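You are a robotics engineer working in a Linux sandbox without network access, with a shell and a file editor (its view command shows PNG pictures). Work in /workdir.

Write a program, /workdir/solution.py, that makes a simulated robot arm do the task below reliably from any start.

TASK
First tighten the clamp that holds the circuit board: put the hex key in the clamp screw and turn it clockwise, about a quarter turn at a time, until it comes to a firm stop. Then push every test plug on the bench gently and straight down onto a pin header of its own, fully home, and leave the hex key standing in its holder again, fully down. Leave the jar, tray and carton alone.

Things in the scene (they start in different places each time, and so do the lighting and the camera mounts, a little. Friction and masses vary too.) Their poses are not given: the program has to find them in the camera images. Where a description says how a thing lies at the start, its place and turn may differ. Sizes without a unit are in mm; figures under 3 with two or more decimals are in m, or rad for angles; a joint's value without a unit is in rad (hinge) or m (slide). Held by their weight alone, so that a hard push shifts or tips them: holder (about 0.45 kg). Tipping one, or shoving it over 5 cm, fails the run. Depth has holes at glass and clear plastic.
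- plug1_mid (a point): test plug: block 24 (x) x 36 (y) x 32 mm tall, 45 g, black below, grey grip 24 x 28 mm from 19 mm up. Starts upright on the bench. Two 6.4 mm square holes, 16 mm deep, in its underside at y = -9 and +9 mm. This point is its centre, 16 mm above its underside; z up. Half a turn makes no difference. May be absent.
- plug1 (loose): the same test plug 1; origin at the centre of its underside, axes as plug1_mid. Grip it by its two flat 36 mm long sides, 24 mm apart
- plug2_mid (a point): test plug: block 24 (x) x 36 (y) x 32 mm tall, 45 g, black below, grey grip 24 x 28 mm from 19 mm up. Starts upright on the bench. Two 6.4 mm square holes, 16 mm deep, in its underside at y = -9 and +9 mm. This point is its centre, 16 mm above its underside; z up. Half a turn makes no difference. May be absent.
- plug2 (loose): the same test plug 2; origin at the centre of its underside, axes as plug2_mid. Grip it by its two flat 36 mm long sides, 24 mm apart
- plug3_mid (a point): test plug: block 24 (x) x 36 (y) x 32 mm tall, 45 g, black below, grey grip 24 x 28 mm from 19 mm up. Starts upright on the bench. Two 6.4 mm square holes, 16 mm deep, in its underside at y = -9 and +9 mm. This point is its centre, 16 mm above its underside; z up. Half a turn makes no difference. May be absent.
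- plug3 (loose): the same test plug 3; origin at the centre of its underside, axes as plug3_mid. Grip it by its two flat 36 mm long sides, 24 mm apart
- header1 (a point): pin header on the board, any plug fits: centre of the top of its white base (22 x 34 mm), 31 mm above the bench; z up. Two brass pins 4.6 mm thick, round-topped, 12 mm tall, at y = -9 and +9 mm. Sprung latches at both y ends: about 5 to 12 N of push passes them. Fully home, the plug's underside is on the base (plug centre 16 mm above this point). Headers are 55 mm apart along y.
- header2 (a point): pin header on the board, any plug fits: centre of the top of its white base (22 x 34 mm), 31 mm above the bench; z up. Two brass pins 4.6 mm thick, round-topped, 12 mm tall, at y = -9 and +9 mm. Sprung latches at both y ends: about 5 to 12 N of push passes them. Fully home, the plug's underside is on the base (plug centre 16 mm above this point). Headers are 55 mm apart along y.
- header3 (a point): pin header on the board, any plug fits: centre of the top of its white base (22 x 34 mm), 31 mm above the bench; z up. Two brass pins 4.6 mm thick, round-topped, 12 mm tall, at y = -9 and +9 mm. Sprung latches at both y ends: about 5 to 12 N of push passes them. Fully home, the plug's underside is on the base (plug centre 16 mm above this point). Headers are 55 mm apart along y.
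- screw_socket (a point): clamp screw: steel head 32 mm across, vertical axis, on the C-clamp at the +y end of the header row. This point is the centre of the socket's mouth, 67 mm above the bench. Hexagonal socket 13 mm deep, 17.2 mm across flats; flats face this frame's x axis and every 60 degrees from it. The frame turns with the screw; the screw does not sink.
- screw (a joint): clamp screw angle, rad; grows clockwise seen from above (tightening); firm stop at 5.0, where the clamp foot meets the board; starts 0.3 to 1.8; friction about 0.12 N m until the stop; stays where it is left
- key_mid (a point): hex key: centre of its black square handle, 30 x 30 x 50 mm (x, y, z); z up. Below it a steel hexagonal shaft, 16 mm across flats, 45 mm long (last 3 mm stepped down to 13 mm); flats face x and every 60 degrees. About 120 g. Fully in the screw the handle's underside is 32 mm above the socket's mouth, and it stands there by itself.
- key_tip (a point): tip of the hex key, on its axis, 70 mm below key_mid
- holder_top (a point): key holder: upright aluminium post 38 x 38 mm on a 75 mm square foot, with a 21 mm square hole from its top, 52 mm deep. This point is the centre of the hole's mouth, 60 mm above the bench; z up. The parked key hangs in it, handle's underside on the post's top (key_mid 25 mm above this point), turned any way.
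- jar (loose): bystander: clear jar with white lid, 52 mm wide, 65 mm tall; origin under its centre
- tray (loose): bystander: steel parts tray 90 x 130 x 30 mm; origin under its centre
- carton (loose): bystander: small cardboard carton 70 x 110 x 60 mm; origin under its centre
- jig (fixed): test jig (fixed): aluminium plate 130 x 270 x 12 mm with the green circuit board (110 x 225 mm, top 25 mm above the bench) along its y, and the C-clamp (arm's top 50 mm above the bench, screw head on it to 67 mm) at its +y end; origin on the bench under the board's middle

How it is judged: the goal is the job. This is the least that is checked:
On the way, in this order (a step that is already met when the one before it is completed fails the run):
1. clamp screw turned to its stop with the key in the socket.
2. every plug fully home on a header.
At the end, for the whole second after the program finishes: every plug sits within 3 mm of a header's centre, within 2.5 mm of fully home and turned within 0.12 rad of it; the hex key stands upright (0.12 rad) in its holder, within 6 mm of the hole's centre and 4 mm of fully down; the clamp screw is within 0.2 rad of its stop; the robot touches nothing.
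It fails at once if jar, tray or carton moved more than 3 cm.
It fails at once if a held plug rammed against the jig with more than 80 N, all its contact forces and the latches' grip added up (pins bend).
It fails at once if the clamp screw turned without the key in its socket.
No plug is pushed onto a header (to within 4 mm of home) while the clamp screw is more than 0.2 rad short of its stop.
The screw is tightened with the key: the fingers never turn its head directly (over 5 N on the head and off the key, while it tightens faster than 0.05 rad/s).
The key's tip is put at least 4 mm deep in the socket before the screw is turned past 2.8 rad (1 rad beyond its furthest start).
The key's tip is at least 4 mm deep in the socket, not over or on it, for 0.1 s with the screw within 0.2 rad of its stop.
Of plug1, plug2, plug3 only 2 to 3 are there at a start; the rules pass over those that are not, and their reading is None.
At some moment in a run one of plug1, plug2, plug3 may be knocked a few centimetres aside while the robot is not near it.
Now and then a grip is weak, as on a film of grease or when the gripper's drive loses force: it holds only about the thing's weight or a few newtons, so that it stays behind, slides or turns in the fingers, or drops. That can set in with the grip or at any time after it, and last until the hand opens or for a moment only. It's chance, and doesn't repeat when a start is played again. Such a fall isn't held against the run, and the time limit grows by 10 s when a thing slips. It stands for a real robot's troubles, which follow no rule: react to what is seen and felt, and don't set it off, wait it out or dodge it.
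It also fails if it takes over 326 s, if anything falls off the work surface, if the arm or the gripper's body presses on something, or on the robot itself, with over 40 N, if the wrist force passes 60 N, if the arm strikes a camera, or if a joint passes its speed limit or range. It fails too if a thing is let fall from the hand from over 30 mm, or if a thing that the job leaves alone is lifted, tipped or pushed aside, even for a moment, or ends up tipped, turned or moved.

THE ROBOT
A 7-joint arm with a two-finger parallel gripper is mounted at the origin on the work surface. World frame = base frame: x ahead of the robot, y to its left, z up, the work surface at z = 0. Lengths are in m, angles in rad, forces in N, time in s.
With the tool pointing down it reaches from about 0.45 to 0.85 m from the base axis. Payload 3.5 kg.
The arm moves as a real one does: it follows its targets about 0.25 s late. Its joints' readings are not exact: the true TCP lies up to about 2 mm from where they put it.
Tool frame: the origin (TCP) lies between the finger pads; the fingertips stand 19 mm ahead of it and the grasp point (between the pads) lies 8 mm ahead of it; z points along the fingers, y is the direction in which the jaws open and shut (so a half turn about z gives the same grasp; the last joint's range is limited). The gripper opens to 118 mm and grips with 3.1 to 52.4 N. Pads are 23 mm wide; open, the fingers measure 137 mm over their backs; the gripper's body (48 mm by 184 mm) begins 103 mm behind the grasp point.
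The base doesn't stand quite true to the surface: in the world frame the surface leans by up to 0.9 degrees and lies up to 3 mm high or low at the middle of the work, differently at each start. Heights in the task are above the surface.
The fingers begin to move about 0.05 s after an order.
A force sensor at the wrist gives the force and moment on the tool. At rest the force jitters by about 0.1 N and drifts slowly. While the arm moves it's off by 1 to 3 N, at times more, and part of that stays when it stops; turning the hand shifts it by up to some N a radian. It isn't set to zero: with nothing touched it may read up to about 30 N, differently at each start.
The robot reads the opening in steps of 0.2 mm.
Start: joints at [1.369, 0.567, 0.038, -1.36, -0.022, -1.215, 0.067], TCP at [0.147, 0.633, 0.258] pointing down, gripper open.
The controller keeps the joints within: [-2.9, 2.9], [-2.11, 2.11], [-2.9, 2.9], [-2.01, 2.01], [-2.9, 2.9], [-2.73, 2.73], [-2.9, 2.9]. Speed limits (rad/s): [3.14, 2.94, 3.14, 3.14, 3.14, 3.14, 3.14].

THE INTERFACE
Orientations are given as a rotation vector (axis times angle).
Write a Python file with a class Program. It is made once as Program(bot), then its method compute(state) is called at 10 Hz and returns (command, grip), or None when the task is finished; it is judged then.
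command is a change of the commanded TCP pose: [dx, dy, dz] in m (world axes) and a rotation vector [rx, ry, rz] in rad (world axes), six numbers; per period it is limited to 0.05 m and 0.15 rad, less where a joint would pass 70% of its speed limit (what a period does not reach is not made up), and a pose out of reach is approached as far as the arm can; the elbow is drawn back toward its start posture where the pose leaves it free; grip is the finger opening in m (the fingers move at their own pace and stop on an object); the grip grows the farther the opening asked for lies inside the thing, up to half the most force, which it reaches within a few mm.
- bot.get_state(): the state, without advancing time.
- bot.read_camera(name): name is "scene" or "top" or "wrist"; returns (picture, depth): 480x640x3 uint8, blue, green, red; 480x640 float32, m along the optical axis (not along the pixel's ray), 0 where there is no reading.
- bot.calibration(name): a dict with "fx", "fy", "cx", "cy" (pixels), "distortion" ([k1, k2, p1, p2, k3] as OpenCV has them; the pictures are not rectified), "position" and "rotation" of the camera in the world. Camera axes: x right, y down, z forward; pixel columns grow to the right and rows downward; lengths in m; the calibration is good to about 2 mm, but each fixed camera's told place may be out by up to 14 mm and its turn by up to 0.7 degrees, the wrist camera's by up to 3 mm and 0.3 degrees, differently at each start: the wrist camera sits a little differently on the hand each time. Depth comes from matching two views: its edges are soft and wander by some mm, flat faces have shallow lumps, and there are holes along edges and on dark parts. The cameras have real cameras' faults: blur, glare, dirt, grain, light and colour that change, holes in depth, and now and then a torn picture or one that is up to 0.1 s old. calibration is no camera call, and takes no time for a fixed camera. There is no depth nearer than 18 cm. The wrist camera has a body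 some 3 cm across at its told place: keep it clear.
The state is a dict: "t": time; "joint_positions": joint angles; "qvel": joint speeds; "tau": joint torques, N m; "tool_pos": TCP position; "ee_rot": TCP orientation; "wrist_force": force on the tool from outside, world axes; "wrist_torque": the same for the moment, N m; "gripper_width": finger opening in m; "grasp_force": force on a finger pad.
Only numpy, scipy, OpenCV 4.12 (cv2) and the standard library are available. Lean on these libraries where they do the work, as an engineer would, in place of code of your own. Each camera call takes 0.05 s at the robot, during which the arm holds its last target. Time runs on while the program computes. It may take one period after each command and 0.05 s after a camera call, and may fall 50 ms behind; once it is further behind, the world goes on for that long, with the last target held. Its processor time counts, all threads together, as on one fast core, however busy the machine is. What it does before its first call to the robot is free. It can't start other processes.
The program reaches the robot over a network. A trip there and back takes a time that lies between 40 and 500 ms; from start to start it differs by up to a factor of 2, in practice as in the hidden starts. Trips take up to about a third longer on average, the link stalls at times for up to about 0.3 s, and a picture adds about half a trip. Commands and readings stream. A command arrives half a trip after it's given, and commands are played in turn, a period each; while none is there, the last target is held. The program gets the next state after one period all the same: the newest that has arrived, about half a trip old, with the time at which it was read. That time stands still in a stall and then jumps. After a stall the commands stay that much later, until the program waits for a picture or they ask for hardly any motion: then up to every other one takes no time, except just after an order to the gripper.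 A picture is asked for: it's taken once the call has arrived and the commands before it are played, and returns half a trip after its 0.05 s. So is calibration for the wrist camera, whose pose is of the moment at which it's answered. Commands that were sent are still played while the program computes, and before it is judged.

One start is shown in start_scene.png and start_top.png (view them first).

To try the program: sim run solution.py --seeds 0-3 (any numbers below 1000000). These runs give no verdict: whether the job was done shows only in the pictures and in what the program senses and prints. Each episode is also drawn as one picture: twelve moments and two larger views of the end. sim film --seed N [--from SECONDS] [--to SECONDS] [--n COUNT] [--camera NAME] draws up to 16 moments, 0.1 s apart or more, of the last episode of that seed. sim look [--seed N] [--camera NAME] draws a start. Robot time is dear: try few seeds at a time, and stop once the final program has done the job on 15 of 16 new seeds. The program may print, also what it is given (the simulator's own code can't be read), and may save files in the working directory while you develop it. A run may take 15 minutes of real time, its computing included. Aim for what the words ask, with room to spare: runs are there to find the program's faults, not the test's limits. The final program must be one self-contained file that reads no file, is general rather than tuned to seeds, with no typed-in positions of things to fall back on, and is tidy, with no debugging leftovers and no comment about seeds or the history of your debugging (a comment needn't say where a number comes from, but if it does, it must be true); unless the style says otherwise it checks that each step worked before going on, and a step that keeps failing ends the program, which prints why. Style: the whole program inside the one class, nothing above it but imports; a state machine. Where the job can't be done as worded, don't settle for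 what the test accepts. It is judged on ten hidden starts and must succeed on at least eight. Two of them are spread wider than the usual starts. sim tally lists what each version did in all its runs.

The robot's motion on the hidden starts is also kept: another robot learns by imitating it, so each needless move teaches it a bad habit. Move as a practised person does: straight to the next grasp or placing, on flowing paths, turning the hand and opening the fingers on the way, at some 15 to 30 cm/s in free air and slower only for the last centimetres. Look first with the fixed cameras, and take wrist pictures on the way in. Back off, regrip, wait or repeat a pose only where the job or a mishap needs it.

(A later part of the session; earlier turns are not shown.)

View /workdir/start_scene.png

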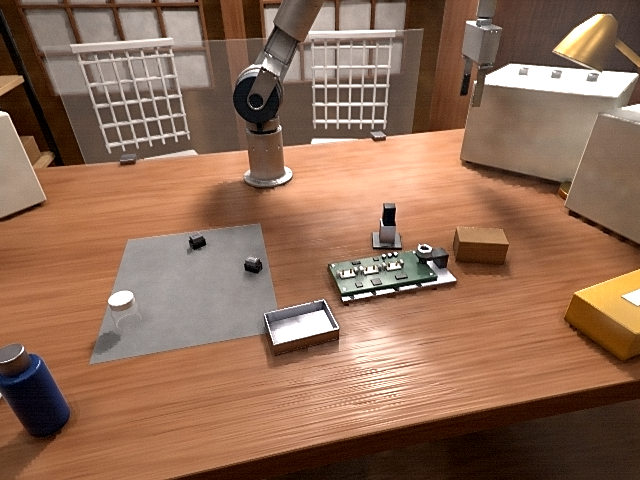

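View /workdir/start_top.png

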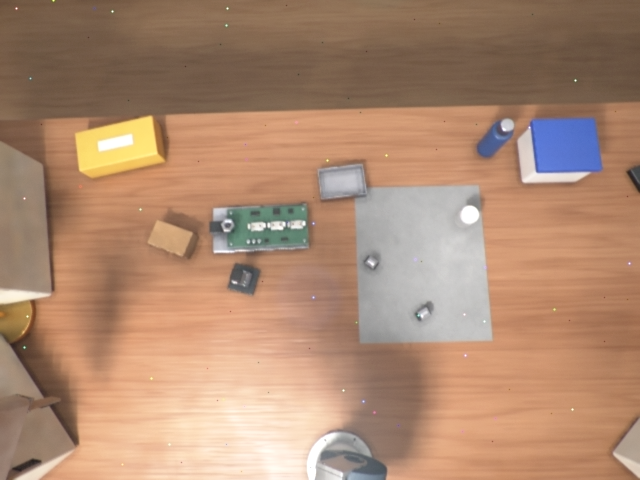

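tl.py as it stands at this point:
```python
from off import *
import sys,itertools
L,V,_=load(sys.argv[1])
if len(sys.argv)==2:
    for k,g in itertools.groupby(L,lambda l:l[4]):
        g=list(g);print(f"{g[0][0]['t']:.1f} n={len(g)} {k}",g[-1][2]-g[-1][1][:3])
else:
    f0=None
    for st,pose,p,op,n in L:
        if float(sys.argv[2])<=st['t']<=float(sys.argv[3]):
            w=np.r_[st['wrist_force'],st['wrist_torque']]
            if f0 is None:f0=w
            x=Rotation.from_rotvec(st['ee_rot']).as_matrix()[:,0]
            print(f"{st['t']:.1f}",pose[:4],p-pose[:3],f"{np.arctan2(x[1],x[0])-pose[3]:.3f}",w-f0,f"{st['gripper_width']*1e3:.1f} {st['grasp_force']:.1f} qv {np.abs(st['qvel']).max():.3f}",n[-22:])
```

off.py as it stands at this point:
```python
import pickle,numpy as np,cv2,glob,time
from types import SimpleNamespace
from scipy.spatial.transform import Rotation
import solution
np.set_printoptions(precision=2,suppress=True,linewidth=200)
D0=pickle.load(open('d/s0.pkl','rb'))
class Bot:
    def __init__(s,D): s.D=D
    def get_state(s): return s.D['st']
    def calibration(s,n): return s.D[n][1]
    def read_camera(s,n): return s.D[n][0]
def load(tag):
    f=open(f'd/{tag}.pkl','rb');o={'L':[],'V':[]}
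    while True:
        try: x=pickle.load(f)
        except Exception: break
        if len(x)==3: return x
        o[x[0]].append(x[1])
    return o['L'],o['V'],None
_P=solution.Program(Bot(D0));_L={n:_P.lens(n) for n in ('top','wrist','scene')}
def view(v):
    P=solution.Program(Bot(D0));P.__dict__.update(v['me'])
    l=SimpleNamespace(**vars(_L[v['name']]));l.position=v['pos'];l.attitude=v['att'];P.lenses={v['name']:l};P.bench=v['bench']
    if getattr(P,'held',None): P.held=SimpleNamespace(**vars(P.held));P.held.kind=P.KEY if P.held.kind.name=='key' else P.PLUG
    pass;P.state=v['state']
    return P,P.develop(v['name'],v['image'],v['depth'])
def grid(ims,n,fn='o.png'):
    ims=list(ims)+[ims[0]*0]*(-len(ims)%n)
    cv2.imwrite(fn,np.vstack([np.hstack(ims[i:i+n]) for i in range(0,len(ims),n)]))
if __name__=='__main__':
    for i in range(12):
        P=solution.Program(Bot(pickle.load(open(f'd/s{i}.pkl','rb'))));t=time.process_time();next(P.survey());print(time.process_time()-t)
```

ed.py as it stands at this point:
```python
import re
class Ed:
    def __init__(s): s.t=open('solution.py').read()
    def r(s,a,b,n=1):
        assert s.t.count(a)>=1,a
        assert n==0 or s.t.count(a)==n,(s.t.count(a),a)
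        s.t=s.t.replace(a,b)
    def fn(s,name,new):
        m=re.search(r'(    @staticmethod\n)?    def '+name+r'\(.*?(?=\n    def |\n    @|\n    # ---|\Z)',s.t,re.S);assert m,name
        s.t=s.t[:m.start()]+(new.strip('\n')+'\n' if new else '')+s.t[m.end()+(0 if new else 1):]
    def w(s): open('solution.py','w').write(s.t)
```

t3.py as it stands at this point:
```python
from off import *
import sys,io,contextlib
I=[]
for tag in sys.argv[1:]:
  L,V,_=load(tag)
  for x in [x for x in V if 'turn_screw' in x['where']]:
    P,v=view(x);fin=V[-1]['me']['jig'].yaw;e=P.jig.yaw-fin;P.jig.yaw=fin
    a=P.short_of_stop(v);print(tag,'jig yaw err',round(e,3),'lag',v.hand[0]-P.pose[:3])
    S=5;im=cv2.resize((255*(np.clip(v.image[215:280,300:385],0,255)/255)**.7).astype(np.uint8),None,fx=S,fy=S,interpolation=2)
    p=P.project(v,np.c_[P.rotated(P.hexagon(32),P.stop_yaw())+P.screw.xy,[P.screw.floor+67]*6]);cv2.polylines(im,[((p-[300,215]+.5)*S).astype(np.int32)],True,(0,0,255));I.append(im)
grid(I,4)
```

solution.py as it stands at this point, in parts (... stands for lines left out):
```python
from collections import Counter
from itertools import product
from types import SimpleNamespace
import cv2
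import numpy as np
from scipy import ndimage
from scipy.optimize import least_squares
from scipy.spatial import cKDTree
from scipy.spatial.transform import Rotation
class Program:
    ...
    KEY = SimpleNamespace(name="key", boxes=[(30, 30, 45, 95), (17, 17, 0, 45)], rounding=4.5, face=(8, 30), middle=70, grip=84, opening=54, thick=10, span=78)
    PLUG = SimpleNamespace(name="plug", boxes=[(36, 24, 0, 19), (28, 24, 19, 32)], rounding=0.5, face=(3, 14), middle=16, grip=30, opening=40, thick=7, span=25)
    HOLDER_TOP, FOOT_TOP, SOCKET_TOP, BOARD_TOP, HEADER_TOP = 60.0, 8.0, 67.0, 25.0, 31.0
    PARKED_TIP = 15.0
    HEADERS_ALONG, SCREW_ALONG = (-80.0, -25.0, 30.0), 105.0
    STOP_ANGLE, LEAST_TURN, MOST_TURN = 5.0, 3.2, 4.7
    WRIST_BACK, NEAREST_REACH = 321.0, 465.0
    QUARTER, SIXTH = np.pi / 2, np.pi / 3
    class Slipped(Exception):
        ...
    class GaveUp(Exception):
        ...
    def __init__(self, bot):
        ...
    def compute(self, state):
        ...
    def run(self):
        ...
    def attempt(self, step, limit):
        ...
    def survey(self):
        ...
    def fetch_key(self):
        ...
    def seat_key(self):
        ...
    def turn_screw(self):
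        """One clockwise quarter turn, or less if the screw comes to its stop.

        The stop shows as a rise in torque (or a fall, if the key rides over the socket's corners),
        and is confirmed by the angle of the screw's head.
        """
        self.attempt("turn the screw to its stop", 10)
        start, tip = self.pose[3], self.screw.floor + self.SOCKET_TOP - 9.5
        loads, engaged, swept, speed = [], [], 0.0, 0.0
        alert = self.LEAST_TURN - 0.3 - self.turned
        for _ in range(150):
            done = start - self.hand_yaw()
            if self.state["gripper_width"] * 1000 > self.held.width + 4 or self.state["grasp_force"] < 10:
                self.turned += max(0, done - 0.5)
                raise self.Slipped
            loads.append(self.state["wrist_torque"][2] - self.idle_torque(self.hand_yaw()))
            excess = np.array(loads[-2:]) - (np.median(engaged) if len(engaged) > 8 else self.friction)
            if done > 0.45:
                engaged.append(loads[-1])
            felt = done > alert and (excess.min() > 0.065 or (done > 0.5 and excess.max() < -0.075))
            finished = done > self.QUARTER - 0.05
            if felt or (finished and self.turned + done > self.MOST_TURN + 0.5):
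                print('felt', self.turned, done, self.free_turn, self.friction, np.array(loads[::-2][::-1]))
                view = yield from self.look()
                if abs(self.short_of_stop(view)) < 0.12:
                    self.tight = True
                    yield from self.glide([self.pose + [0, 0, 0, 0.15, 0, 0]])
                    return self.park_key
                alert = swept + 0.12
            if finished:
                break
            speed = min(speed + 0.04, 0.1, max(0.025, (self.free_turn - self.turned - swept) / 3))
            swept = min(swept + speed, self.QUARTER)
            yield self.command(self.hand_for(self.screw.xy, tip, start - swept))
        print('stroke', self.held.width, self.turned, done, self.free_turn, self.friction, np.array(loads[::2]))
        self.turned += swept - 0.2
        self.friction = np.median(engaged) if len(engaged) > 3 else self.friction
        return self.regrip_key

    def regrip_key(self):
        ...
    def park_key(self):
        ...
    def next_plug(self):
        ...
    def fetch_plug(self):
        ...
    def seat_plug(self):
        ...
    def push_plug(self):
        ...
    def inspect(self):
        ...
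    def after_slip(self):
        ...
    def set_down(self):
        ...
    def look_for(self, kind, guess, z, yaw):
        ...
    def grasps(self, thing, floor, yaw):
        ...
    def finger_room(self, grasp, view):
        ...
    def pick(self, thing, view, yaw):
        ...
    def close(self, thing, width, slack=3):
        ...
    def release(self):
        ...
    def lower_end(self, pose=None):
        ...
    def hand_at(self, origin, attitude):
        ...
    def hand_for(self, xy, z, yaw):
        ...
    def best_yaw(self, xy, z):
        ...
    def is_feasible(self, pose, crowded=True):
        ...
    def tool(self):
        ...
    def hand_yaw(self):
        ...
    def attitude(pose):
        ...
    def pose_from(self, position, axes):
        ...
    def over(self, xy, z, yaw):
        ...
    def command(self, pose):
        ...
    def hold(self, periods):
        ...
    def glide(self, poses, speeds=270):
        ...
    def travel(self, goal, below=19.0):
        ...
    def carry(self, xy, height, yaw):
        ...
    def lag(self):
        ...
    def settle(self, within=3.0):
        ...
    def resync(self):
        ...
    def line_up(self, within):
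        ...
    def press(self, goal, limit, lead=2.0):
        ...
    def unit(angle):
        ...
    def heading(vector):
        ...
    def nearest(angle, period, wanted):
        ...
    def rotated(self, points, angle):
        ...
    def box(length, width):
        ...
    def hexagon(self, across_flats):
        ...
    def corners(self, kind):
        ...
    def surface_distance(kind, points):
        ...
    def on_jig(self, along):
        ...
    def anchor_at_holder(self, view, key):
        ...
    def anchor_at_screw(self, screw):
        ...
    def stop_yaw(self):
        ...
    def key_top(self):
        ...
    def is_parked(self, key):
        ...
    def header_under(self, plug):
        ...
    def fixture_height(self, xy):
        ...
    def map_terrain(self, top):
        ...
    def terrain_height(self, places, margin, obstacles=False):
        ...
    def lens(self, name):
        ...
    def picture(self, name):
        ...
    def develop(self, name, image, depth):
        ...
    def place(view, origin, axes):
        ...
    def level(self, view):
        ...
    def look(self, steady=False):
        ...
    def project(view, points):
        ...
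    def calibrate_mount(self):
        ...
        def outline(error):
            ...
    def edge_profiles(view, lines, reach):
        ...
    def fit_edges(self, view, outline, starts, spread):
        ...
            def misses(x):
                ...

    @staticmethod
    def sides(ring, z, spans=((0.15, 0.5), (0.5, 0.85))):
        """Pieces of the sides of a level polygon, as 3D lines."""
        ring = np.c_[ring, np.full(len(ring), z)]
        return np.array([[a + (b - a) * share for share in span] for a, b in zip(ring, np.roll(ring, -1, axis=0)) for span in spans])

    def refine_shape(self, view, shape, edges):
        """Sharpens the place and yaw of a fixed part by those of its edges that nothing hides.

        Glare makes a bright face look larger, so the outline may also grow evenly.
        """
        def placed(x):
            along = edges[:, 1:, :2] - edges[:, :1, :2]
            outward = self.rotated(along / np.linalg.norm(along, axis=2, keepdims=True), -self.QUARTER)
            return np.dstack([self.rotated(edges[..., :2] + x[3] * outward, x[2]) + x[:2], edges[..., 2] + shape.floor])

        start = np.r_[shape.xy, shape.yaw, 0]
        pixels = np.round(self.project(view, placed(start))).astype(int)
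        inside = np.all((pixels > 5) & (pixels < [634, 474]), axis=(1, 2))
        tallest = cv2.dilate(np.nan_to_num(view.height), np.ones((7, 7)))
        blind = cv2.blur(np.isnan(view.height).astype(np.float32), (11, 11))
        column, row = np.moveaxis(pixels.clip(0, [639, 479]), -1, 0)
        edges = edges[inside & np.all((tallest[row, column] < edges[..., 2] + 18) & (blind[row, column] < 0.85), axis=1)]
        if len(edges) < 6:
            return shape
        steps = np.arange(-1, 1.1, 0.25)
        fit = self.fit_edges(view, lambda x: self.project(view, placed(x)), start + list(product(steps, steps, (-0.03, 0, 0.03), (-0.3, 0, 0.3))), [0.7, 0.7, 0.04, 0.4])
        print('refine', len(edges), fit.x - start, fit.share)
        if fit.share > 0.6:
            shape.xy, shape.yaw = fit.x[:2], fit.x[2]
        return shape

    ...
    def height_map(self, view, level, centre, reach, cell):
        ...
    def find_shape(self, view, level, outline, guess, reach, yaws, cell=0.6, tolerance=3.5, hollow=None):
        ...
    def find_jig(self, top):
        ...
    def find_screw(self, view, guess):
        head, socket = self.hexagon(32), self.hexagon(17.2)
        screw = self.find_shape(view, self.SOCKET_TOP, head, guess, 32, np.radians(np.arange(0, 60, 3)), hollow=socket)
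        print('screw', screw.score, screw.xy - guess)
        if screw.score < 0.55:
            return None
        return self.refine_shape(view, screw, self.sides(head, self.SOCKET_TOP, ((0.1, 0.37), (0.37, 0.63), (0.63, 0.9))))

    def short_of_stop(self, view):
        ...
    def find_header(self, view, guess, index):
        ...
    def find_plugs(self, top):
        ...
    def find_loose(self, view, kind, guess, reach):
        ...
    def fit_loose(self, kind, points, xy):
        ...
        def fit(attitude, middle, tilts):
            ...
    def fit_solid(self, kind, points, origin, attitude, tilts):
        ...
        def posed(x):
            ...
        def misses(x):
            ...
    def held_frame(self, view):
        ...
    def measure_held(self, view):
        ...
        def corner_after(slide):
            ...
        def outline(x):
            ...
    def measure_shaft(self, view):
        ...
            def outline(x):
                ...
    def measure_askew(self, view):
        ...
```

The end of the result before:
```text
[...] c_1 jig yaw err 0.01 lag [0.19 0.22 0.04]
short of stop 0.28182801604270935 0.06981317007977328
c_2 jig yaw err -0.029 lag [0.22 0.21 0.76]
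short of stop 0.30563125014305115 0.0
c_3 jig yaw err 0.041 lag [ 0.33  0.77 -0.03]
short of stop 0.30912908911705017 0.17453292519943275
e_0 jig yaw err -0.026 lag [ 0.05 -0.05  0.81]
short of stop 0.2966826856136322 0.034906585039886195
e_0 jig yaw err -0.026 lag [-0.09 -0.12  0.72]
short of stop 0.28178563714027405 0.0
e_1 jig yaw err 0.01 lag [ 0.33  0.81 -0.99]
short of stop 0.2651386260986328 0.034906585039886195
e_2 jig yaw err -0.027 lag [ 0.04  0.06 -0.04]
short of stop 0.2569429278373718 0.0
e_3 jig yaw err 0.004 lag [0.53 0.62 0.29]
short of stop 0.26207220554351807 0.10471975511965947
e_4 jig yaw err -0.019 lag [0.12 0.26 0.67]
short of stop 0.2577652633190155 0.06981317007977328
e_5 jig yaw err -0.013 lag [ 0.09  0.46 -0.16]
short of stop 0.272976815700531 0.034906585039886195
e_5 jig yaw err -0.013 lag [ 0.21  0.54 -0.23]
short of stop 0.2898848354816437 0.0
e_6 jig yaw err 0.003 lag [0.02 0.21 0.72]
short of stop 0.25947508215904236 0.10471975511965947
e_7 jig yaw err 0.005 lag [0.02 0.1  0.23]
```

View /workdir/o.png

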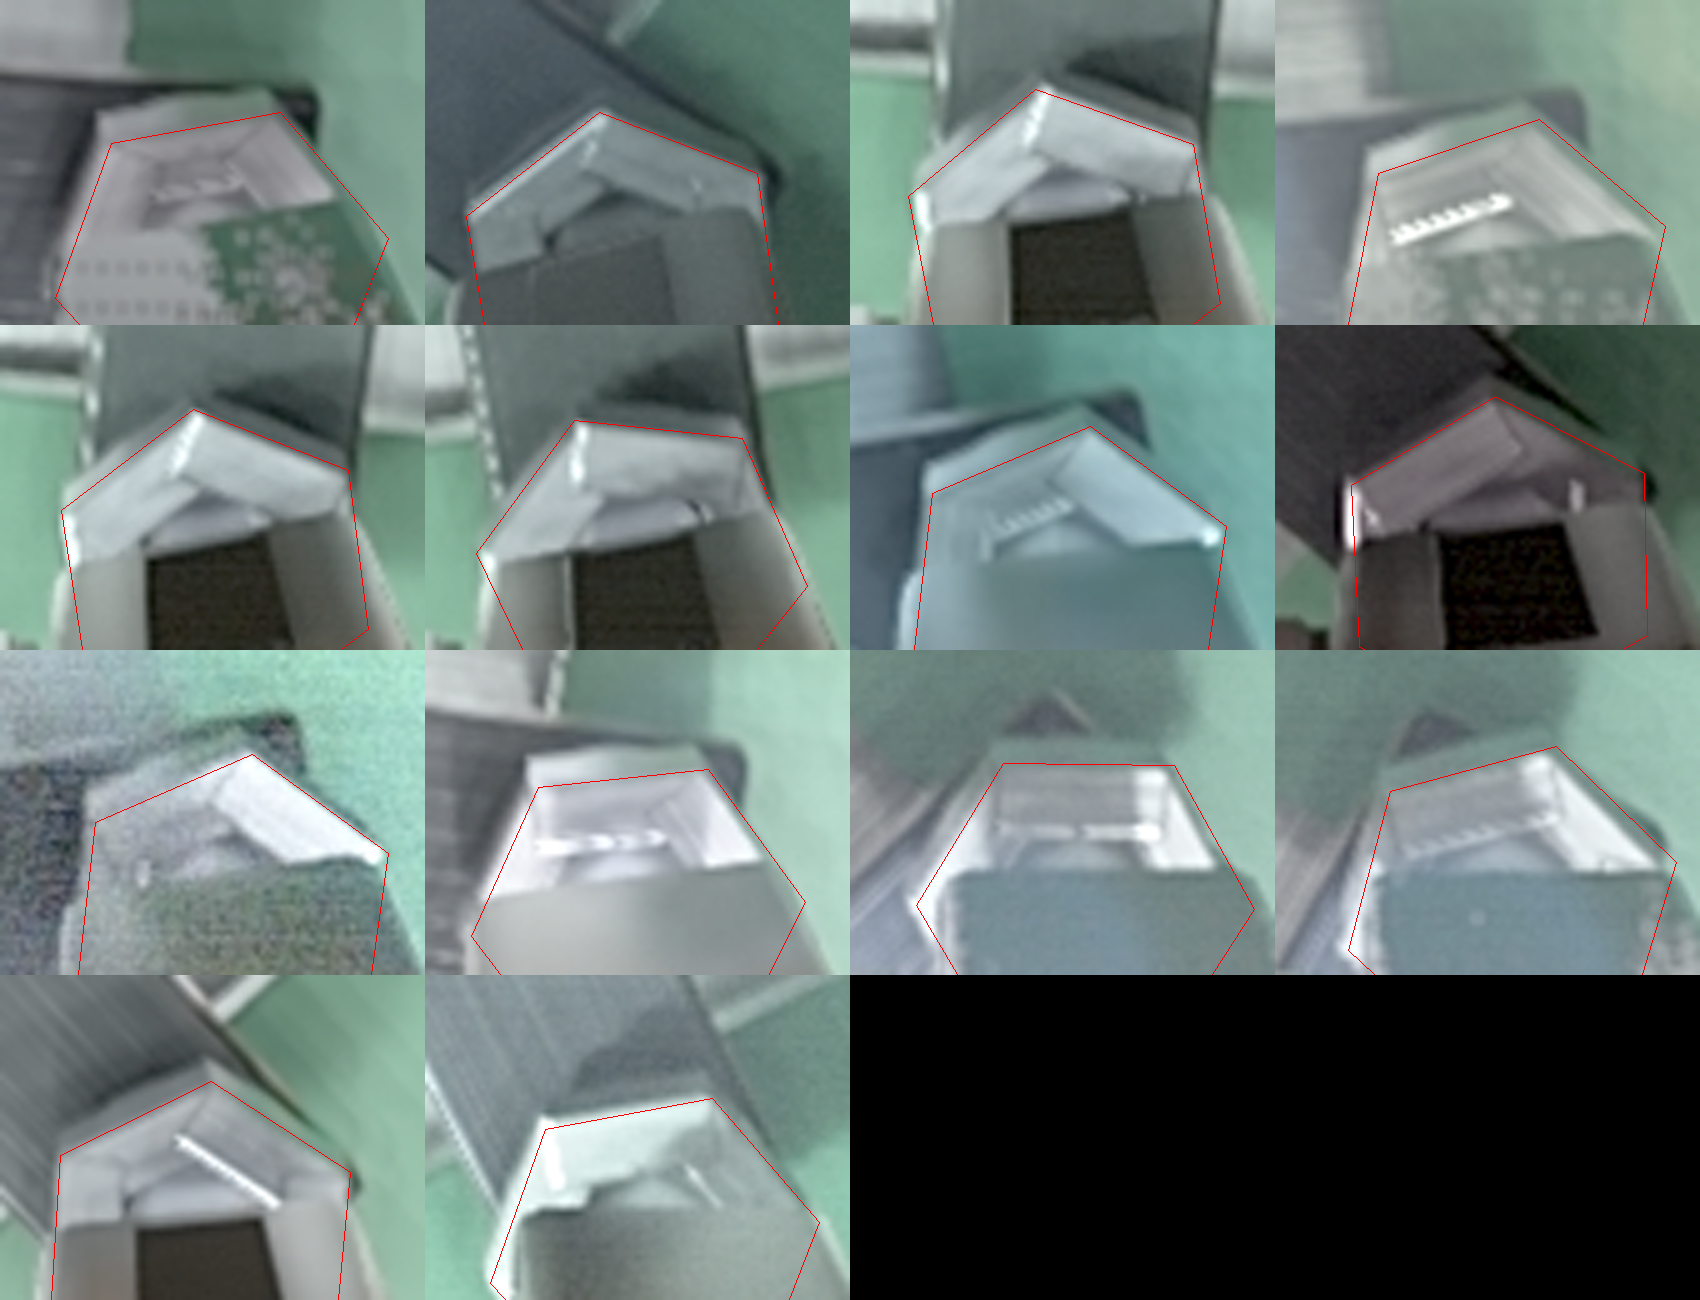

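```bash
cd /workdir; python3 tl.py e_7 45.6 51 | cut -c1-140 | awk 'NR%2'; cat > t4.py <<'E'
from off import *
import sys,itertools
for tag in sys.argv[1:]:
  L,V,_=load(tag);o=[]
  P,v=view([x for x in V if 'seat_plug' in x['where']][0])
  h=v.height[np.isfinite(v.height)];m=lambda a:np.median(h[abs(h-a)<2.5])
  for k,g in itertools.groupby(L,lambda l:l[4].split('/')[0]):
    g=list(g)
    if k=='push_plug':
        z=np.array([l[2][2] for l in g]);f=np.array([l[0]['wrist_force'][2] for l in g]);f-=f[0]
        o.append(' '.join(f'{x:.0f}' for x in np.interp(z.min()+np.arange(14,0,-1),z[::-1],f[::-1]))+f' | {z.min()-v.plane@np.r_[g[0][1][:2],1]-31:.1f}')
  print(tag,'board',m(25),'base',m(31),v.plane[:2]*1e3,*o[:3],sep='\n   ')
E
python3 t4.py e_7 e_5 e_0 e_2 e_3; python3 - <<'E'
from off import *
L,V,_=load('e_7');I=[]
for x in [x for x in V if 'seat_plug' in x['where']][1:4]:
    P,v=view(x);o,a=P.held_frame(v);S=4
    im=cv2.resize((255*(np.clip(v.image[150:380,275:420],0,255)/255)**.8).astype(np.uint8),None,fx=S,fy=S,interpolation=2)
    for l,w,b,t in P.held.kind.boxes:
        for z in (b,t):
            p=P.project(v,o+a.apply(np.c_[P.box(l,w),[z]*4]));cv2.polylines(im,[((p-[275,150]+.5)*S).astype(np.int32)],True,(0,0,255))
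    I.append(im)
grid(I,3)
E
```

View /workdir/o.png

```text
45.6 [518.56 134.53  68.52   1.29] [ -2.15 -10.39   8.21] 0.003 [0. 0. 0. 0. 0. 0.] 24.0 26.2 qv 0.150 seat_plug/glide
45.8 [518.56 134.53  68.52   1.29] [-1.59 -2.73  3.22] 0.002 [-0.9  -0.31 -0.66 -0.02  0.05 -0.  ] 24.0 26.2 qv 0.071 seat_plug/line_up
46.0 [518.56 134.53  67.82   1.29] [-0.39 -0.71  1.45] -0.002 [-0.63 -0.38 -0.38 -0.03  0.03 -0.  ] 23.8 26.3 qv 0.044 push_plug/press
46.2 [518.56 134.53  66.6    1.29] [-0.07 -0.29  2.2 ] -0.001 [-0.52 -0.49 -0.09 -0.03  0.01 -0.  ] 23.8 26.2 qv 0.030 push_plug/press
46.4 [518.56 134.53  66.32   1.29] [ 0.04 -0.17  2.2 ] -0.001 [-0.47 -0.41 -0.23 -0.01  0.01 -0.01] 23.8 26.2 qv 0.038 push_plug/press
46.6 [518.56 134.53  65.17   1.29] [-0.03 -0.08  2.2 ] -0.000 [-0.26 -0.54  0.05 -0.02  0.   -0.01] 23.8 26.2 qv 0.037 push_plug/press
46.8 [518.56 134.53  64.45   1.29] [-0.04 -0.02  2.2 ] -0.000 [-0.55 -0.56 -0.12 -0.02  0.01 -0.01] 23.8 26.2 qv 0.035 push_plug/press
47.0 [518.56 134.53  63.77   1.29] [ 0.01 -0.01  2.2 ] -0.000 [-0.6  -0.63 -0.05 -0.01  0.01  0.  ] 23.8 26.2 qv 0.033 push_plug/press
47.2 [518.56 134.53  62.78   1.29] [-0.03 -0.    2.2 ] -0.000 [-0.26 -0.42  0.12 -0.01  0.   -0.  ] 23.8 26.2 qv 0.030 push_plug/press
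47.4 [518.56 134.53  62.22   1.29] [0.15 0.09 2.2 ] -0.000 [-0.96 -0.08  2.12  0.04  0.06 -0.  ] 23.8 26.2 qv 0.029 push_plug/press
47.6 [518.56 134.53  61.67   1.29] [0.3  0.05 2.2 ] -0.000 [-1.33  0.16  6.29  0.03  0.16 -0.02] 23.8 26.2 qv 0.027 push_plug/press
47.8 [518.56 134.53  60.78   1.29] [0.45 0.07 2.2 ] -0.000 [-0.33  0.08  4.44  0.04 -0.03 -0.01] 23.8 26.2 qv 0.024 push_plug/press
48.0 [518.56 134.53  59.94   1.29] [0.3  0.06 2.2 ] -0.000 [ 0.23  0.35  2.65  0.08 -0.18 -0.01] 23.8 26.2 qv 0.023 push_plug/press
48.2 [518.56 134.53  59.11   1.29] [0.04 0.13 2.2 ] -0.000 [ 0.4   0.49  2.1   0.15 -0.19 -0.01] 23.8 26.2 qv 0.022 push_plug/press
48.4 [518.56 134.53  58.29   1.29] [-0.09  0.15  2.2 ] -0.000 [-0.03  0.7   1.8   0.21 -0.13 -0.01] 23.8 26.2 qv 0.021 push_plug/press
48.6 [518.56 134.53  57.48   1.29] [-0.15  0.07  2.2 ] -0.000 [-0.3   0.87  1.99  0.25 -0.07 -0.02] 23.8 26.2 qv 0.019 push_plug/press
48.8 [518.56 134.53  56.7    1.29] [-0.1   0.05  2.2 ] -0.000 [-0.41  0.8   1.88  0.26 -0.04 -0.01] 23.8 26.2 qv 0.017 push_plug/press
49.0 [518.56 134.53  55.87   1.29] [-0.04  0.    2.2 ] -0.000 [-0.43  1.02  1.8   0.27 -0.02 -0.01] 23.8 26.2 qv 0.017 push_plug/press
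49.2 [518.56 134.53  55.07   1.29] [-0.01 -0.02  2.2 ] -0.000 [-0.35  1.09  2.06  0.26 -0.04 -0.01] 23.8 26.2 qv 0.016 push_plug/press
49.4 [518.56 134.53  54.34   1.29] [ 0.04 -0.04  2.2 ] -0.000 [-0.91  0.93  5.73  0.31  0.12  0.01] 23.8 26.2 qv 0.015 push_plug/press
49.6 [518.56 134.53  54.23   1.29] [ 0.04 -0.11  2.2 ] -0.000 [-4.29  1.04 16.3   0.45  0.81  0.04] 23.8 26.2 qv 0.014 push_plug/press
49.8 [518.05 132.5   69.91   1.29] [  0.59   1.85 -13.56] -0.000 [-6.1   1.15 23.72  0.59  1.17  0.04] 23.8 26.2 qv 0.013 lug/carry/travel/g
50.0 [511.78 110.22  84.05   1.29] [  7.13  24.02 -27.88] -0.000 [-4.49  0.86 21.48  0.47  0.81 -0.  ] 23.8 26.2 qv 0.012 lug/carry/travel/g
50.2 [508.5   99.97  83.93   1.29] [ 10.48  34.26 -26.87] 0.000 [ 1.78  0.38 -3.27  0.26 -0.27 -0.01] 23.8 26.2 qv 0.083 lug/carry/travel/gl
50.4 [508.5   99.97  83.93   1.29] [ 9.87 28.02 -9.72] 0.007 [ 0.06  0.14  0.3   0.   -0.04 -0.01] 23.8 26.2 qv 0.187 lug/look/resync/settle
50.6 [508.5   99.97  83.93   1.29] [ 4.81  8.67 -1.11] 0.001 [-0.92 -0.86  0.64 -0.05  0.02 -0.01] 23.8 26.2 qv 0.105 lug/look/resync/settle
50.8 [508.5   99.97  83.93   1.29] [ 1.26  1.58 -0.39] -0.000 [-1.18 -0.58 -0.45 -0.03  0.02 -0.  ] 23.8 26.2 qv 0.033 seat_plug/look/hold
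e_7
   board
   25.040035
   base
   30.647873
   [-1.5   0.97]
   0 0 0 0 0 0 2 6 4 2 2 2 2 2 | 31.5
   0 0 0 1 0 0 4 6 4 2 2 2 2 2 | 31.3
   0 -0 -0 -0 -0 0 4 4 2 2 2 2 2 2 | 31.2
e_5
   board
   25.29866
   base
   30.614115
   [-0.13 -2.11]
   0 0 0 0 0 1 6 5 3 2 3 3 2 2 | 28.4
   -0 -0 -0 0 0 0 7 5 3 2 2 2 2 3 | 27.0
   1 0 0 2 2 5 5 4 3 3 3 3 3 5 | 30.1
e_0
   board
   24.809433
   base
   30.499725
   [-0.48  1.53]
   -0 0 0 0 0 0 6 5 3 2 2 2 2 2 | 30.4
   0 1 0 1 1 1 7 6 4 4 4 4 4 4 | 27.1
   0 0 0 0 0 2 6 6 3 2 3 3 3 3 | 29.2
e_2
   board
   24.890139
   base
   30.410286
   [-0.23  0.4 ]
   0 0 0 0 -0 0 6 5 3 2 2 2 2 2 | 30.5
   -0 -0 -0 -0 0 1 6 5 3 2 2 2 2 2 | 29.8
e_3
   board
   25.064884
   base
   30.565266
   [-2.42  0.1 ]
   0 0 0 0 0 0 6 5 3 2 2 2 2 2 | 29.8
   0 0 0 0 1 1 6 5 3 2 2 2 2 2 | 29.9
```

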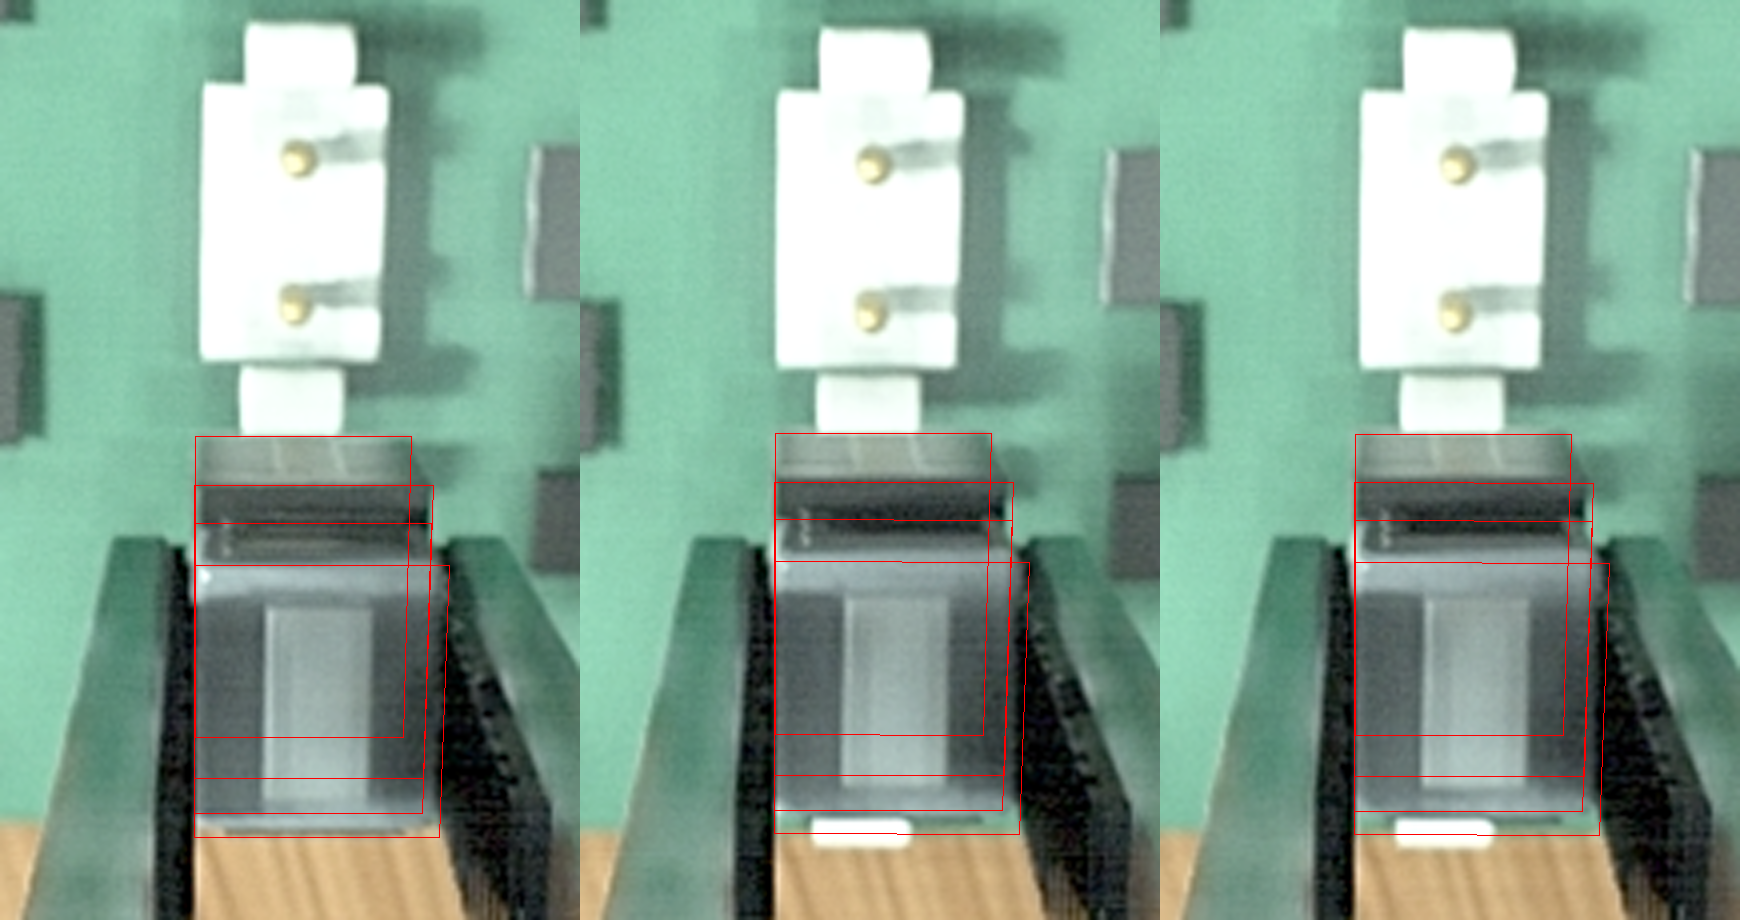

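```bash
cd /workdir; python3 - <<'E'
from ed import Ed
e=Ed()
e.r("def refine_shape(self, view, shape, edges):","def refine_shape(self, view, shape, edges, reach=1.0, turn=0.04):")
e.r('''        steps = np.arange(-1, 1.1, 0.25)
''','''        steps = np.linspace(-reach, reach, 9)
        starts = start + list(product(steps, steps, np.linspace(-turn, turn, 9), (-0.3, 0, 0.3)))
''')
e.r("start + list(product(steps, steps, (-0.03, 0, 0.03), (-0.3, 0, 0.3))), [0.7, 0.7, 0.04, 0.4])","starts, [0.7 * reach, 0.7 * reach, turn, 0.3])")
e.r("        if len(edges) < 6:\n","        if len(edges) < 5:\n")
e.r("self.sides(head, self.SOCKET_TOP, ((0.1, 0.37), (0.37, 0.63), (0.63, 0.9))))","self.head_edges(), turn=0.08)")
e.fn('short_of_stop','''
    def head_edges(self):
        return self.sides(self.hexagon(32), self.SOCKET_TOP, ((0.08, 0.29), (0.29, 0.5), (0.5, 0.71), (0.71, 0.92)))

    def find_head(self, view, yaws):
        """Finds the screw's head by the part of it that shows beside the key."""
        head = self.find_shape(view, self.SOCKET_TOP, self.hexagon(32), self.screw.xy, 1.3, yaws)
        rough = head.yaw
        head.xy = self.screw.xy
        head = self.refine_shape(view, head, self.head_edges(), reach=1.5, turn=0.2 if len(yaws) > 1 else 0.03)
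        print('head', head.score, rough - self.stop_yaw(), head.yaw - self.stop_yaw(), head.xy - self.screw.xy)
        return head
''')
e.r("if abs(self.short_of_stop(view)) < 0.12:","head = self.find_head(view, self.stop_yaw() + np.radians(np.arange(-30, 30, 2)))\n                if abs(head.yaw - self.stop_yaw()) < 0.12:")
e.w()
E
cat > t3.py <<'E'
from off import *
import sys
for tag in sys.argv[1:]:
  L,V,_=load(tag)
  for x in [x for x in V if 'turn_screw' in x['where']]:
    P,v=view(x);P.jig.yaw=V[-1]['me']['jig'].yaw;print(tag,end=' ')
    P.find_head(v,P.stop_yaw()+np.radians(np.arange(-30,30,2)))
E
python3 t3.py c_0 c_1 c_2 c_3 e_{0..7} | paste - - | sed -E 's/([0-9]\.[0-9]{2})[0-9]+/\1/g'
```

```text
c_0 refine 7 [-1.18  0.97 -0.06  0.53] 0.85	head 0.26 0.06 0.00 [-1.18  0.97]
c_1 refine 8 [-0.19  0.34 -0.01  0.02] 1.0	head 0.31 0.0 -0.01 [-0.19  0.34]
c_2 refine 9 [ 0.85  0.09 -0.17 -0.26] 1.0	head 0.29 0.17 0.00 [0.85 0.09]
c_3 refine 8 [-0.55  1.52 -0.03  0.18] 0.75	head 0.30 0.0 -0.03 [-0.55  1.52]
e_0 refine 9 [ 0.23 -0.56 -0.17 -0.27] 1.0	head 0.31 0.17 0.00 [ 0.23 -0.56]
e_0 refine 9 [ 0.29 -0.44 -0.06 -0.32] 1.0	head 0.30 0.03 -0.02 [ 0.29 -0.44]
e_1 refine 9 [-0.3   0.84 -0.06  0.23] 0.88	head 0.28 0.03 -0.02 [-0.3   0.84]
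e_2 refine 8 [ 1.59 -0.87 -0.08  0.03] 0.87	head 0.26 0.03 -0.04 [ 1.59 -0.87]
e_3 refine 8 [0.11 0.69 0.02 0.28] 0.75	head 0.29 -0.03 -0.01 [0.11 0.69]
e_4 refine 8 [-0.43  1.08 -0.01  0.09] 0.75	head 0.28 -0.03 -0.04 [-0.43  1.08]
e_5 refine 8 [ 0.62  0.87 -0.07 -0.48] 1.0	head 0.27 0.06 -0.00 [0.62 0.87]
e_5 refine 9 [ 0.48  1.91 -0.07  0.42] 1.0	head 0.27 0.06 -0.00 [0.48 1.91]
e_6 refine 9 [-0.49  0.05 -0.01 -0.04] 1.0	head 0.28 0.0 -0.00 [-0.49  0.05]
e_7 refine 8 [-0.33  0.82 -0.06  0.16] 0.87	head 0.28 0.03 -0.02 [-0.33  0.82]
```

```bash
cd /workdir; cat > t5.py <<'E'
from off import *
import sys,itertools
W=lambda l:np.r_[l[0]['wrist_force'],l[0]['wrist_torque']]
for tag in ['c_0','c_1','c_2','c_3','e_0','e_1','e_4','e_5']:
  L,V,_=load(tag);A=[];B=[]
  for k,g in itertools.groupby(L,lambda l:l[4].split('/')[0]):
    g=list(g)
    if k=='turn_screw':
        w=np.array([W(l) for l in g]);w=w-w.mean(0);A+=list(w[:,1])+list(-w[:,0]);B+=list(w[:,3])+list(w[:,4])
  print(tag,'L',np.dot(B,B)/np.dot(A,B))
for tag in ['c_2','e_0','b_1','b_2','a_0']:
  L,V,_=load(tag);S=[l for l in L if l[4].startswith('seat_key')];w=np.array([W(l) for l in S]);f=w[:,2]-np.median(w[:30,2])
  on=f>4.5
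  for i in np.flatnonzero(on[1:]&~on[:-1])+1:
    j=i
    while f[j]>1: j-=1
    w0=w[j-6:j].mean(0);o=[]
    for d in (w[i]-w0,w[i+1]-w0,w[i+3]-w0):
        o.append([np.array([(-Lv*d[0]-d[4]),(d[3]-Lv*d[1])])/d[2]*1000 for Lv in (.29,.32)])
    print(tag,round(S[i][0]['t'],1),S[i][1][:4],w[i+1]-w0,np.array(o)[:,0].ravel().round(0),np.array(o)[:,1].ravel().round(0))
E
python3 t5.py
```

```text
c_0 L 0.30814116635158834
c_1 L 0.2763339393007243
c_2 L 0.2510578237498846
c_3 L 0.28136353821255333
e_0 L 0.2865364587687734
e_1 L 0.29207715110208005
e_4 L 0.25166753020365284
e_5 L 0.27059467648343744
c_2 14.5 [556.33 186.95 158.31   1.34] [-0.74 -0.19  8.11  0.02  0.24 -0.  ] [-2. 17. -3.  9. -4. 13.] [ 0. 19.  0.  9. -0. 14.]
c_2 21.0 [557.23 186.95 156.66   1.34] [-1.79 -0.7   7.61 -0.16  0.45  0.01] [12. 15.  9.  6. 13.  2.] [20. 19. 16.  9. 19.  4.]
c_2 25.9 [555.88 187.73 159.6    1.34] [-0.03  0.1   0.24 -0.   -0.02  0.  ] [  -5.    7.  102. -134. -294. -536.] [   0.    5.  105. -146. -335. -595.]
c_2 27.0 [555.88 187.73 156.99   1.34] [-1.59 -0.85  8.06 -0.25  0.46 -0.  ] [ 3. -1.  1.  0. -4.  3.] [9. 3. 7. 3. 2. 6.]
c_2 33.1 [555.88 186.17 156.6    1.34] [ 0.49 -0.22  2.08 -0.09 -0.04 -0.01] [  18.    2.  -47.  -12. -109. -135.] [  25.    5.  -54.   -9. -235. -133.]
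e_0 14.5 [556.22 187.57 157.08   1.35] [-1.18 -0.62  7.16 -0.13  0.37  0.01] [-4. 25. -3.  7. -6. 10.] [-1. 29.  1.  9. -1. 12.]
e_0 20.1 [557.12 187.57 157.07   1.35] [-1.48 -0.58  8.18 -0.17  0.46  0.02] [ 3. -5. -4. -1. -1.  3.] [ 9. -3.  1.  2.  5.  6.]
e_0 25.0 [555.77 188.35 161.3    1.35] [-1.48 -0.78  7.81 -0.16  0.46  0.01] [ 1. 11. -4.  9.  2.  5.] [ 8. 14.  1. 12.  9.  7.]
e_0 35.4 [556.12 187.6  158.43   1.36] [-2.   -0.42  8.72 -0.06  0.57  0.01] [ 6.  7.  1.  7. -0.  6.] [14.  9.  8.  8.  7.  7.]
e_0 42.4 [556.08 187.64 157.08   0.83] [-1.06 -0.31  7.59 -0.07  0.34 -0.01] [-2.  5. -4.  3. -4.  7.] [3. 7. 0. 4. 0. 8.]
e_0 47.5 [556.57 188.38 159.74   1.36] [-0.79 -0.34  5.48 -0.06  0.26  0.01] [    4.    21.    -6.     8. -1213.  -604.] [    7.    24.    -1.    10. -1415.  -441.]
e_0 53.4 [555.22 187.6  157.1    1.36] [-1.6  -0.43  7.9  -0.06  0.48 -0.  ] [ 0. 13. -2.  8. -5.  6.] [ 6. 15.  4.  9.  0.  8.]
b_1 10.1 [592.62 147.8  155.25   0.85] [-3.18  1.19 16.55  0.47  0.94  0.01] [-0. 11. -1.  8. -0.  6.] [7. 8. 5. 5. 6. 4.]
b_1 15.6 [592.09 146.84 157.16   0.85] [-0.66  0.44 -0.27  0.01  0.01 -0.  ] [  24.  -14. -668.  424. -622.   78.] [  30.   -9. -741.  472. -691.   90.]
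b_1 17.0 [592.09 146.84 154.66   0.85] [-0.34  1.03  5.15  0.38  0.11  0.01] [ 0. 12. -2. 15.  4.  2.] [ 3.  7.  0.  9.  8. -3.]
b_2 11.3 [628.2  135.65 135.59   0.77] [-4.59 -0.74 22.34 -0.31  1.23  0.  ] [-2. -5.  5. -4.  0. -0.] [ 4. -3. 11. -3.  6.  0.]
b_2 25.1 [630.47 137.37 135.58   0.74] [-2.3  -0.42 14.92 -0.35  0.64 -0.01] [  7. -12.   2. -15.   5. -10.] [ 11. -10.   6. -14.   6. -10.]
Traceback (most recent call last):
  File "/workdir/t5.py", line 18, in <module>
    for d in (w[i]-w0,w[i+1]-w0,w[i+3]-w0):
                      ~^^^^^
IndexError: index 225 is out of bounds for axis 0 with size 225
```

```bash
cd /workdir; grep -E "^seed.*ran|stroke|park_key" -A1 e.txt | grep -E "^seed|stroke|held" | sed -E 's/([0-9]\.[0-9]{2})[0-9]+/\1/g' | cut -c1-150
```

```text
seed 4: ran (150.2 s, 0.95 s of it while the program computed)
    stroke 30.03 0.0 1.53 4.00 0.14 [-0.   -0.    0.01  0.04  0.12  0.13  0.14  0.14  0.15  0.18  0.18]
    stroke 30.81 1.37 1.52 4.00 0.14 [0.05 0.03 0.05 0.07 0.15 0.14 0.13 0.13 0.12 0.14 0.13]
    stroke 31.98 2.74 1.53 4.00 0.13 [0.04 0.05 0.05 0.04 0.14 0.15 0.13 0.13 0.13 0.12 0.12 0.13 0.12 0.12 0.12 0.13 0.13]
    held 566 [-0.14  0.   84.78] [-1.04 -0.06  0.02 -4.62 -1.  ]
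seed 5: ran (76.17 s, 0.76 s of it while the program computed)
    stroke 29.83 0.0 1.55 3.44 0.14 [-0.    0.    0.02 -0.    0.09  0.02 -0.04 -0.12 -0.19 -0.28 -0.37 -0.4 ]
    stroke 30.41 1.37 1.54 3.44 -0.19 [-0.13 -0.13 -0.1  -0.04  0.11  0.13  0.15  0.16  0.17  0.15  0.14  0.12]
    stroke 31.39 2.74 1.53 3.44 0.15 [-0.15 -0.14 -0.15 -0.1   0.07  0.11  0.12  0.14  0.14  0.13  0.15  0.14  0.15  0.15  0.15  0.15  0.15  0.14  0.1
    held 646 [ 0.08  0.   84.2 ] [-0.33 -0.04 -0.01 -6.41 -1.96]
seed 6: ran (87.93 s, 1.15 s of it while the program computed)
    stroke 29.83 0.0 1.53 3.33 0.14 [-0.26 -0.25 -0.26 -0.28 -0.23 -0.29 -0.34 -0.4  -0.43 -0.45 -0.45 -0.47]
    stroke 30.03 1.37 1.52 3.33 -0.43 [0.17 0.17 0.16 0.16 0.22 0.22 0.18 0.15 0.13 0.11 0.12 0.12]
    held 700 [-0.24  0.   84.79] [-0.99 -0.1  -0.   -4.76  2.65]
seed 7: ran (75.41 s, 0.82 s of it while the program computed)
    stroke 29.83 0.0 1.53 3.44 0.14 [-0.09 -0.08 -0.09 -0.07 -0.08  0.04  0.03 -0.   -0.   -0.   -0.01 -0.02]
    stroke 31.00 1.37 1.53 3.44 -0.00 [0.04 0.04 0.05 0.04 0.1  0.16 0.15 0.14 0.15 0.13 0.13 0.13]
    held 638 [-0.24  0.   84.12] [-0.38 -0.1   0.01 -5.01  1.67]
seed 8: ran (78.38 s, 1.07 s of it while the program computed)
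    stroke 29.83 0.0 1.56 3.40 0.14 [-0.01 -0.   -0.01  0.01  0.13  0.12  0.12  0.11  0.11  0.12  0.12  0.11]
    stroke 30.81 1.37 1.52 3.40 0.11 [0.01 0.01 0.02 0.07 0.15 0.14 0.15 0.14 0.15 0.14 0.13]
    held 624 [-0.35 -0.   84.75] [ 0.31 -0.06  0.02 -4.72 -0.26]
seed 9: ran (91.93 s, 1.34 s of it while the program computed)
    stroke 29.83 0.0 1.52 3.44 0.14 [0.06 0.05 0.05 0.1  0.22 0.24 0.25 0.26 0.27 0.28 0.24]
    stroke 32.76 1.37 1.54 3.44 0.25 [-0.04 -0.03 -0.04 -0.03  0.11  0.12  0.14  0.14  0.15  0.14  0.12  0.12]
    stroke 35.1 2.74 1.54 3.44 0.12 [-0.02  0.03  0.08  0.1   0.12  0.12  0.12  0.12  0.13  0.12  0.13  0.13  0.12  0.13  0.12  0.13  0.12  0.13  0.12
    held 672 [ 0.05 -0.   84.04] [ 0.04  0.03 -0.01 -3.46  0.38]
seed 10: ran (117.95 s, 0.86 s of it while the program computed)
    stroke 29.83 0.0 1.54 4.10 0.14 [-0.07 -0.06 -0.07 -0.09 -0.03 -0.11 -0.19 -0.31 -0.41 -0.51 -0.61 -0.67]
    stroke 30.22 1.37 1.54 4.10 -0.41 [-0.09 -0.09 -0.07  0.02  0.11  0.14  0.14  0.16  0.15  0.15  0.14  0.12]
    stroke 31.78 2.74 1.53 4.10 0.14 [-0.12 -0.12 -0.11 -0.06  0.09  0.12  0.16  0.16  0.15  0.14  0.14  0.12  0.12  0.12  0.12]
    held 529 [-0.2   0.   84.78] [-0.27 -0.14 -0.   -4.99 -2.16]
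seed 11: ran (107.0 s, 0.64 s of it while the program computed)
    stroke 29.83 0.0 1.54 3.34 0.14 [-0.03 -0.02 -0.01  0.    0.13  0.14  0.16  0.15  0.16  0.15  0.13]
    stroke 30.81 1.37 1.53 3.34 0.14 [-0.02 -0.03 -0.02  0.12  0.13  0.13  0.14  0.15  0.15  0.13  0.12]
    held 730 [-0.09  0.   83.99] [ 0.76  0.    0.01 -4.13 -0.04]
```

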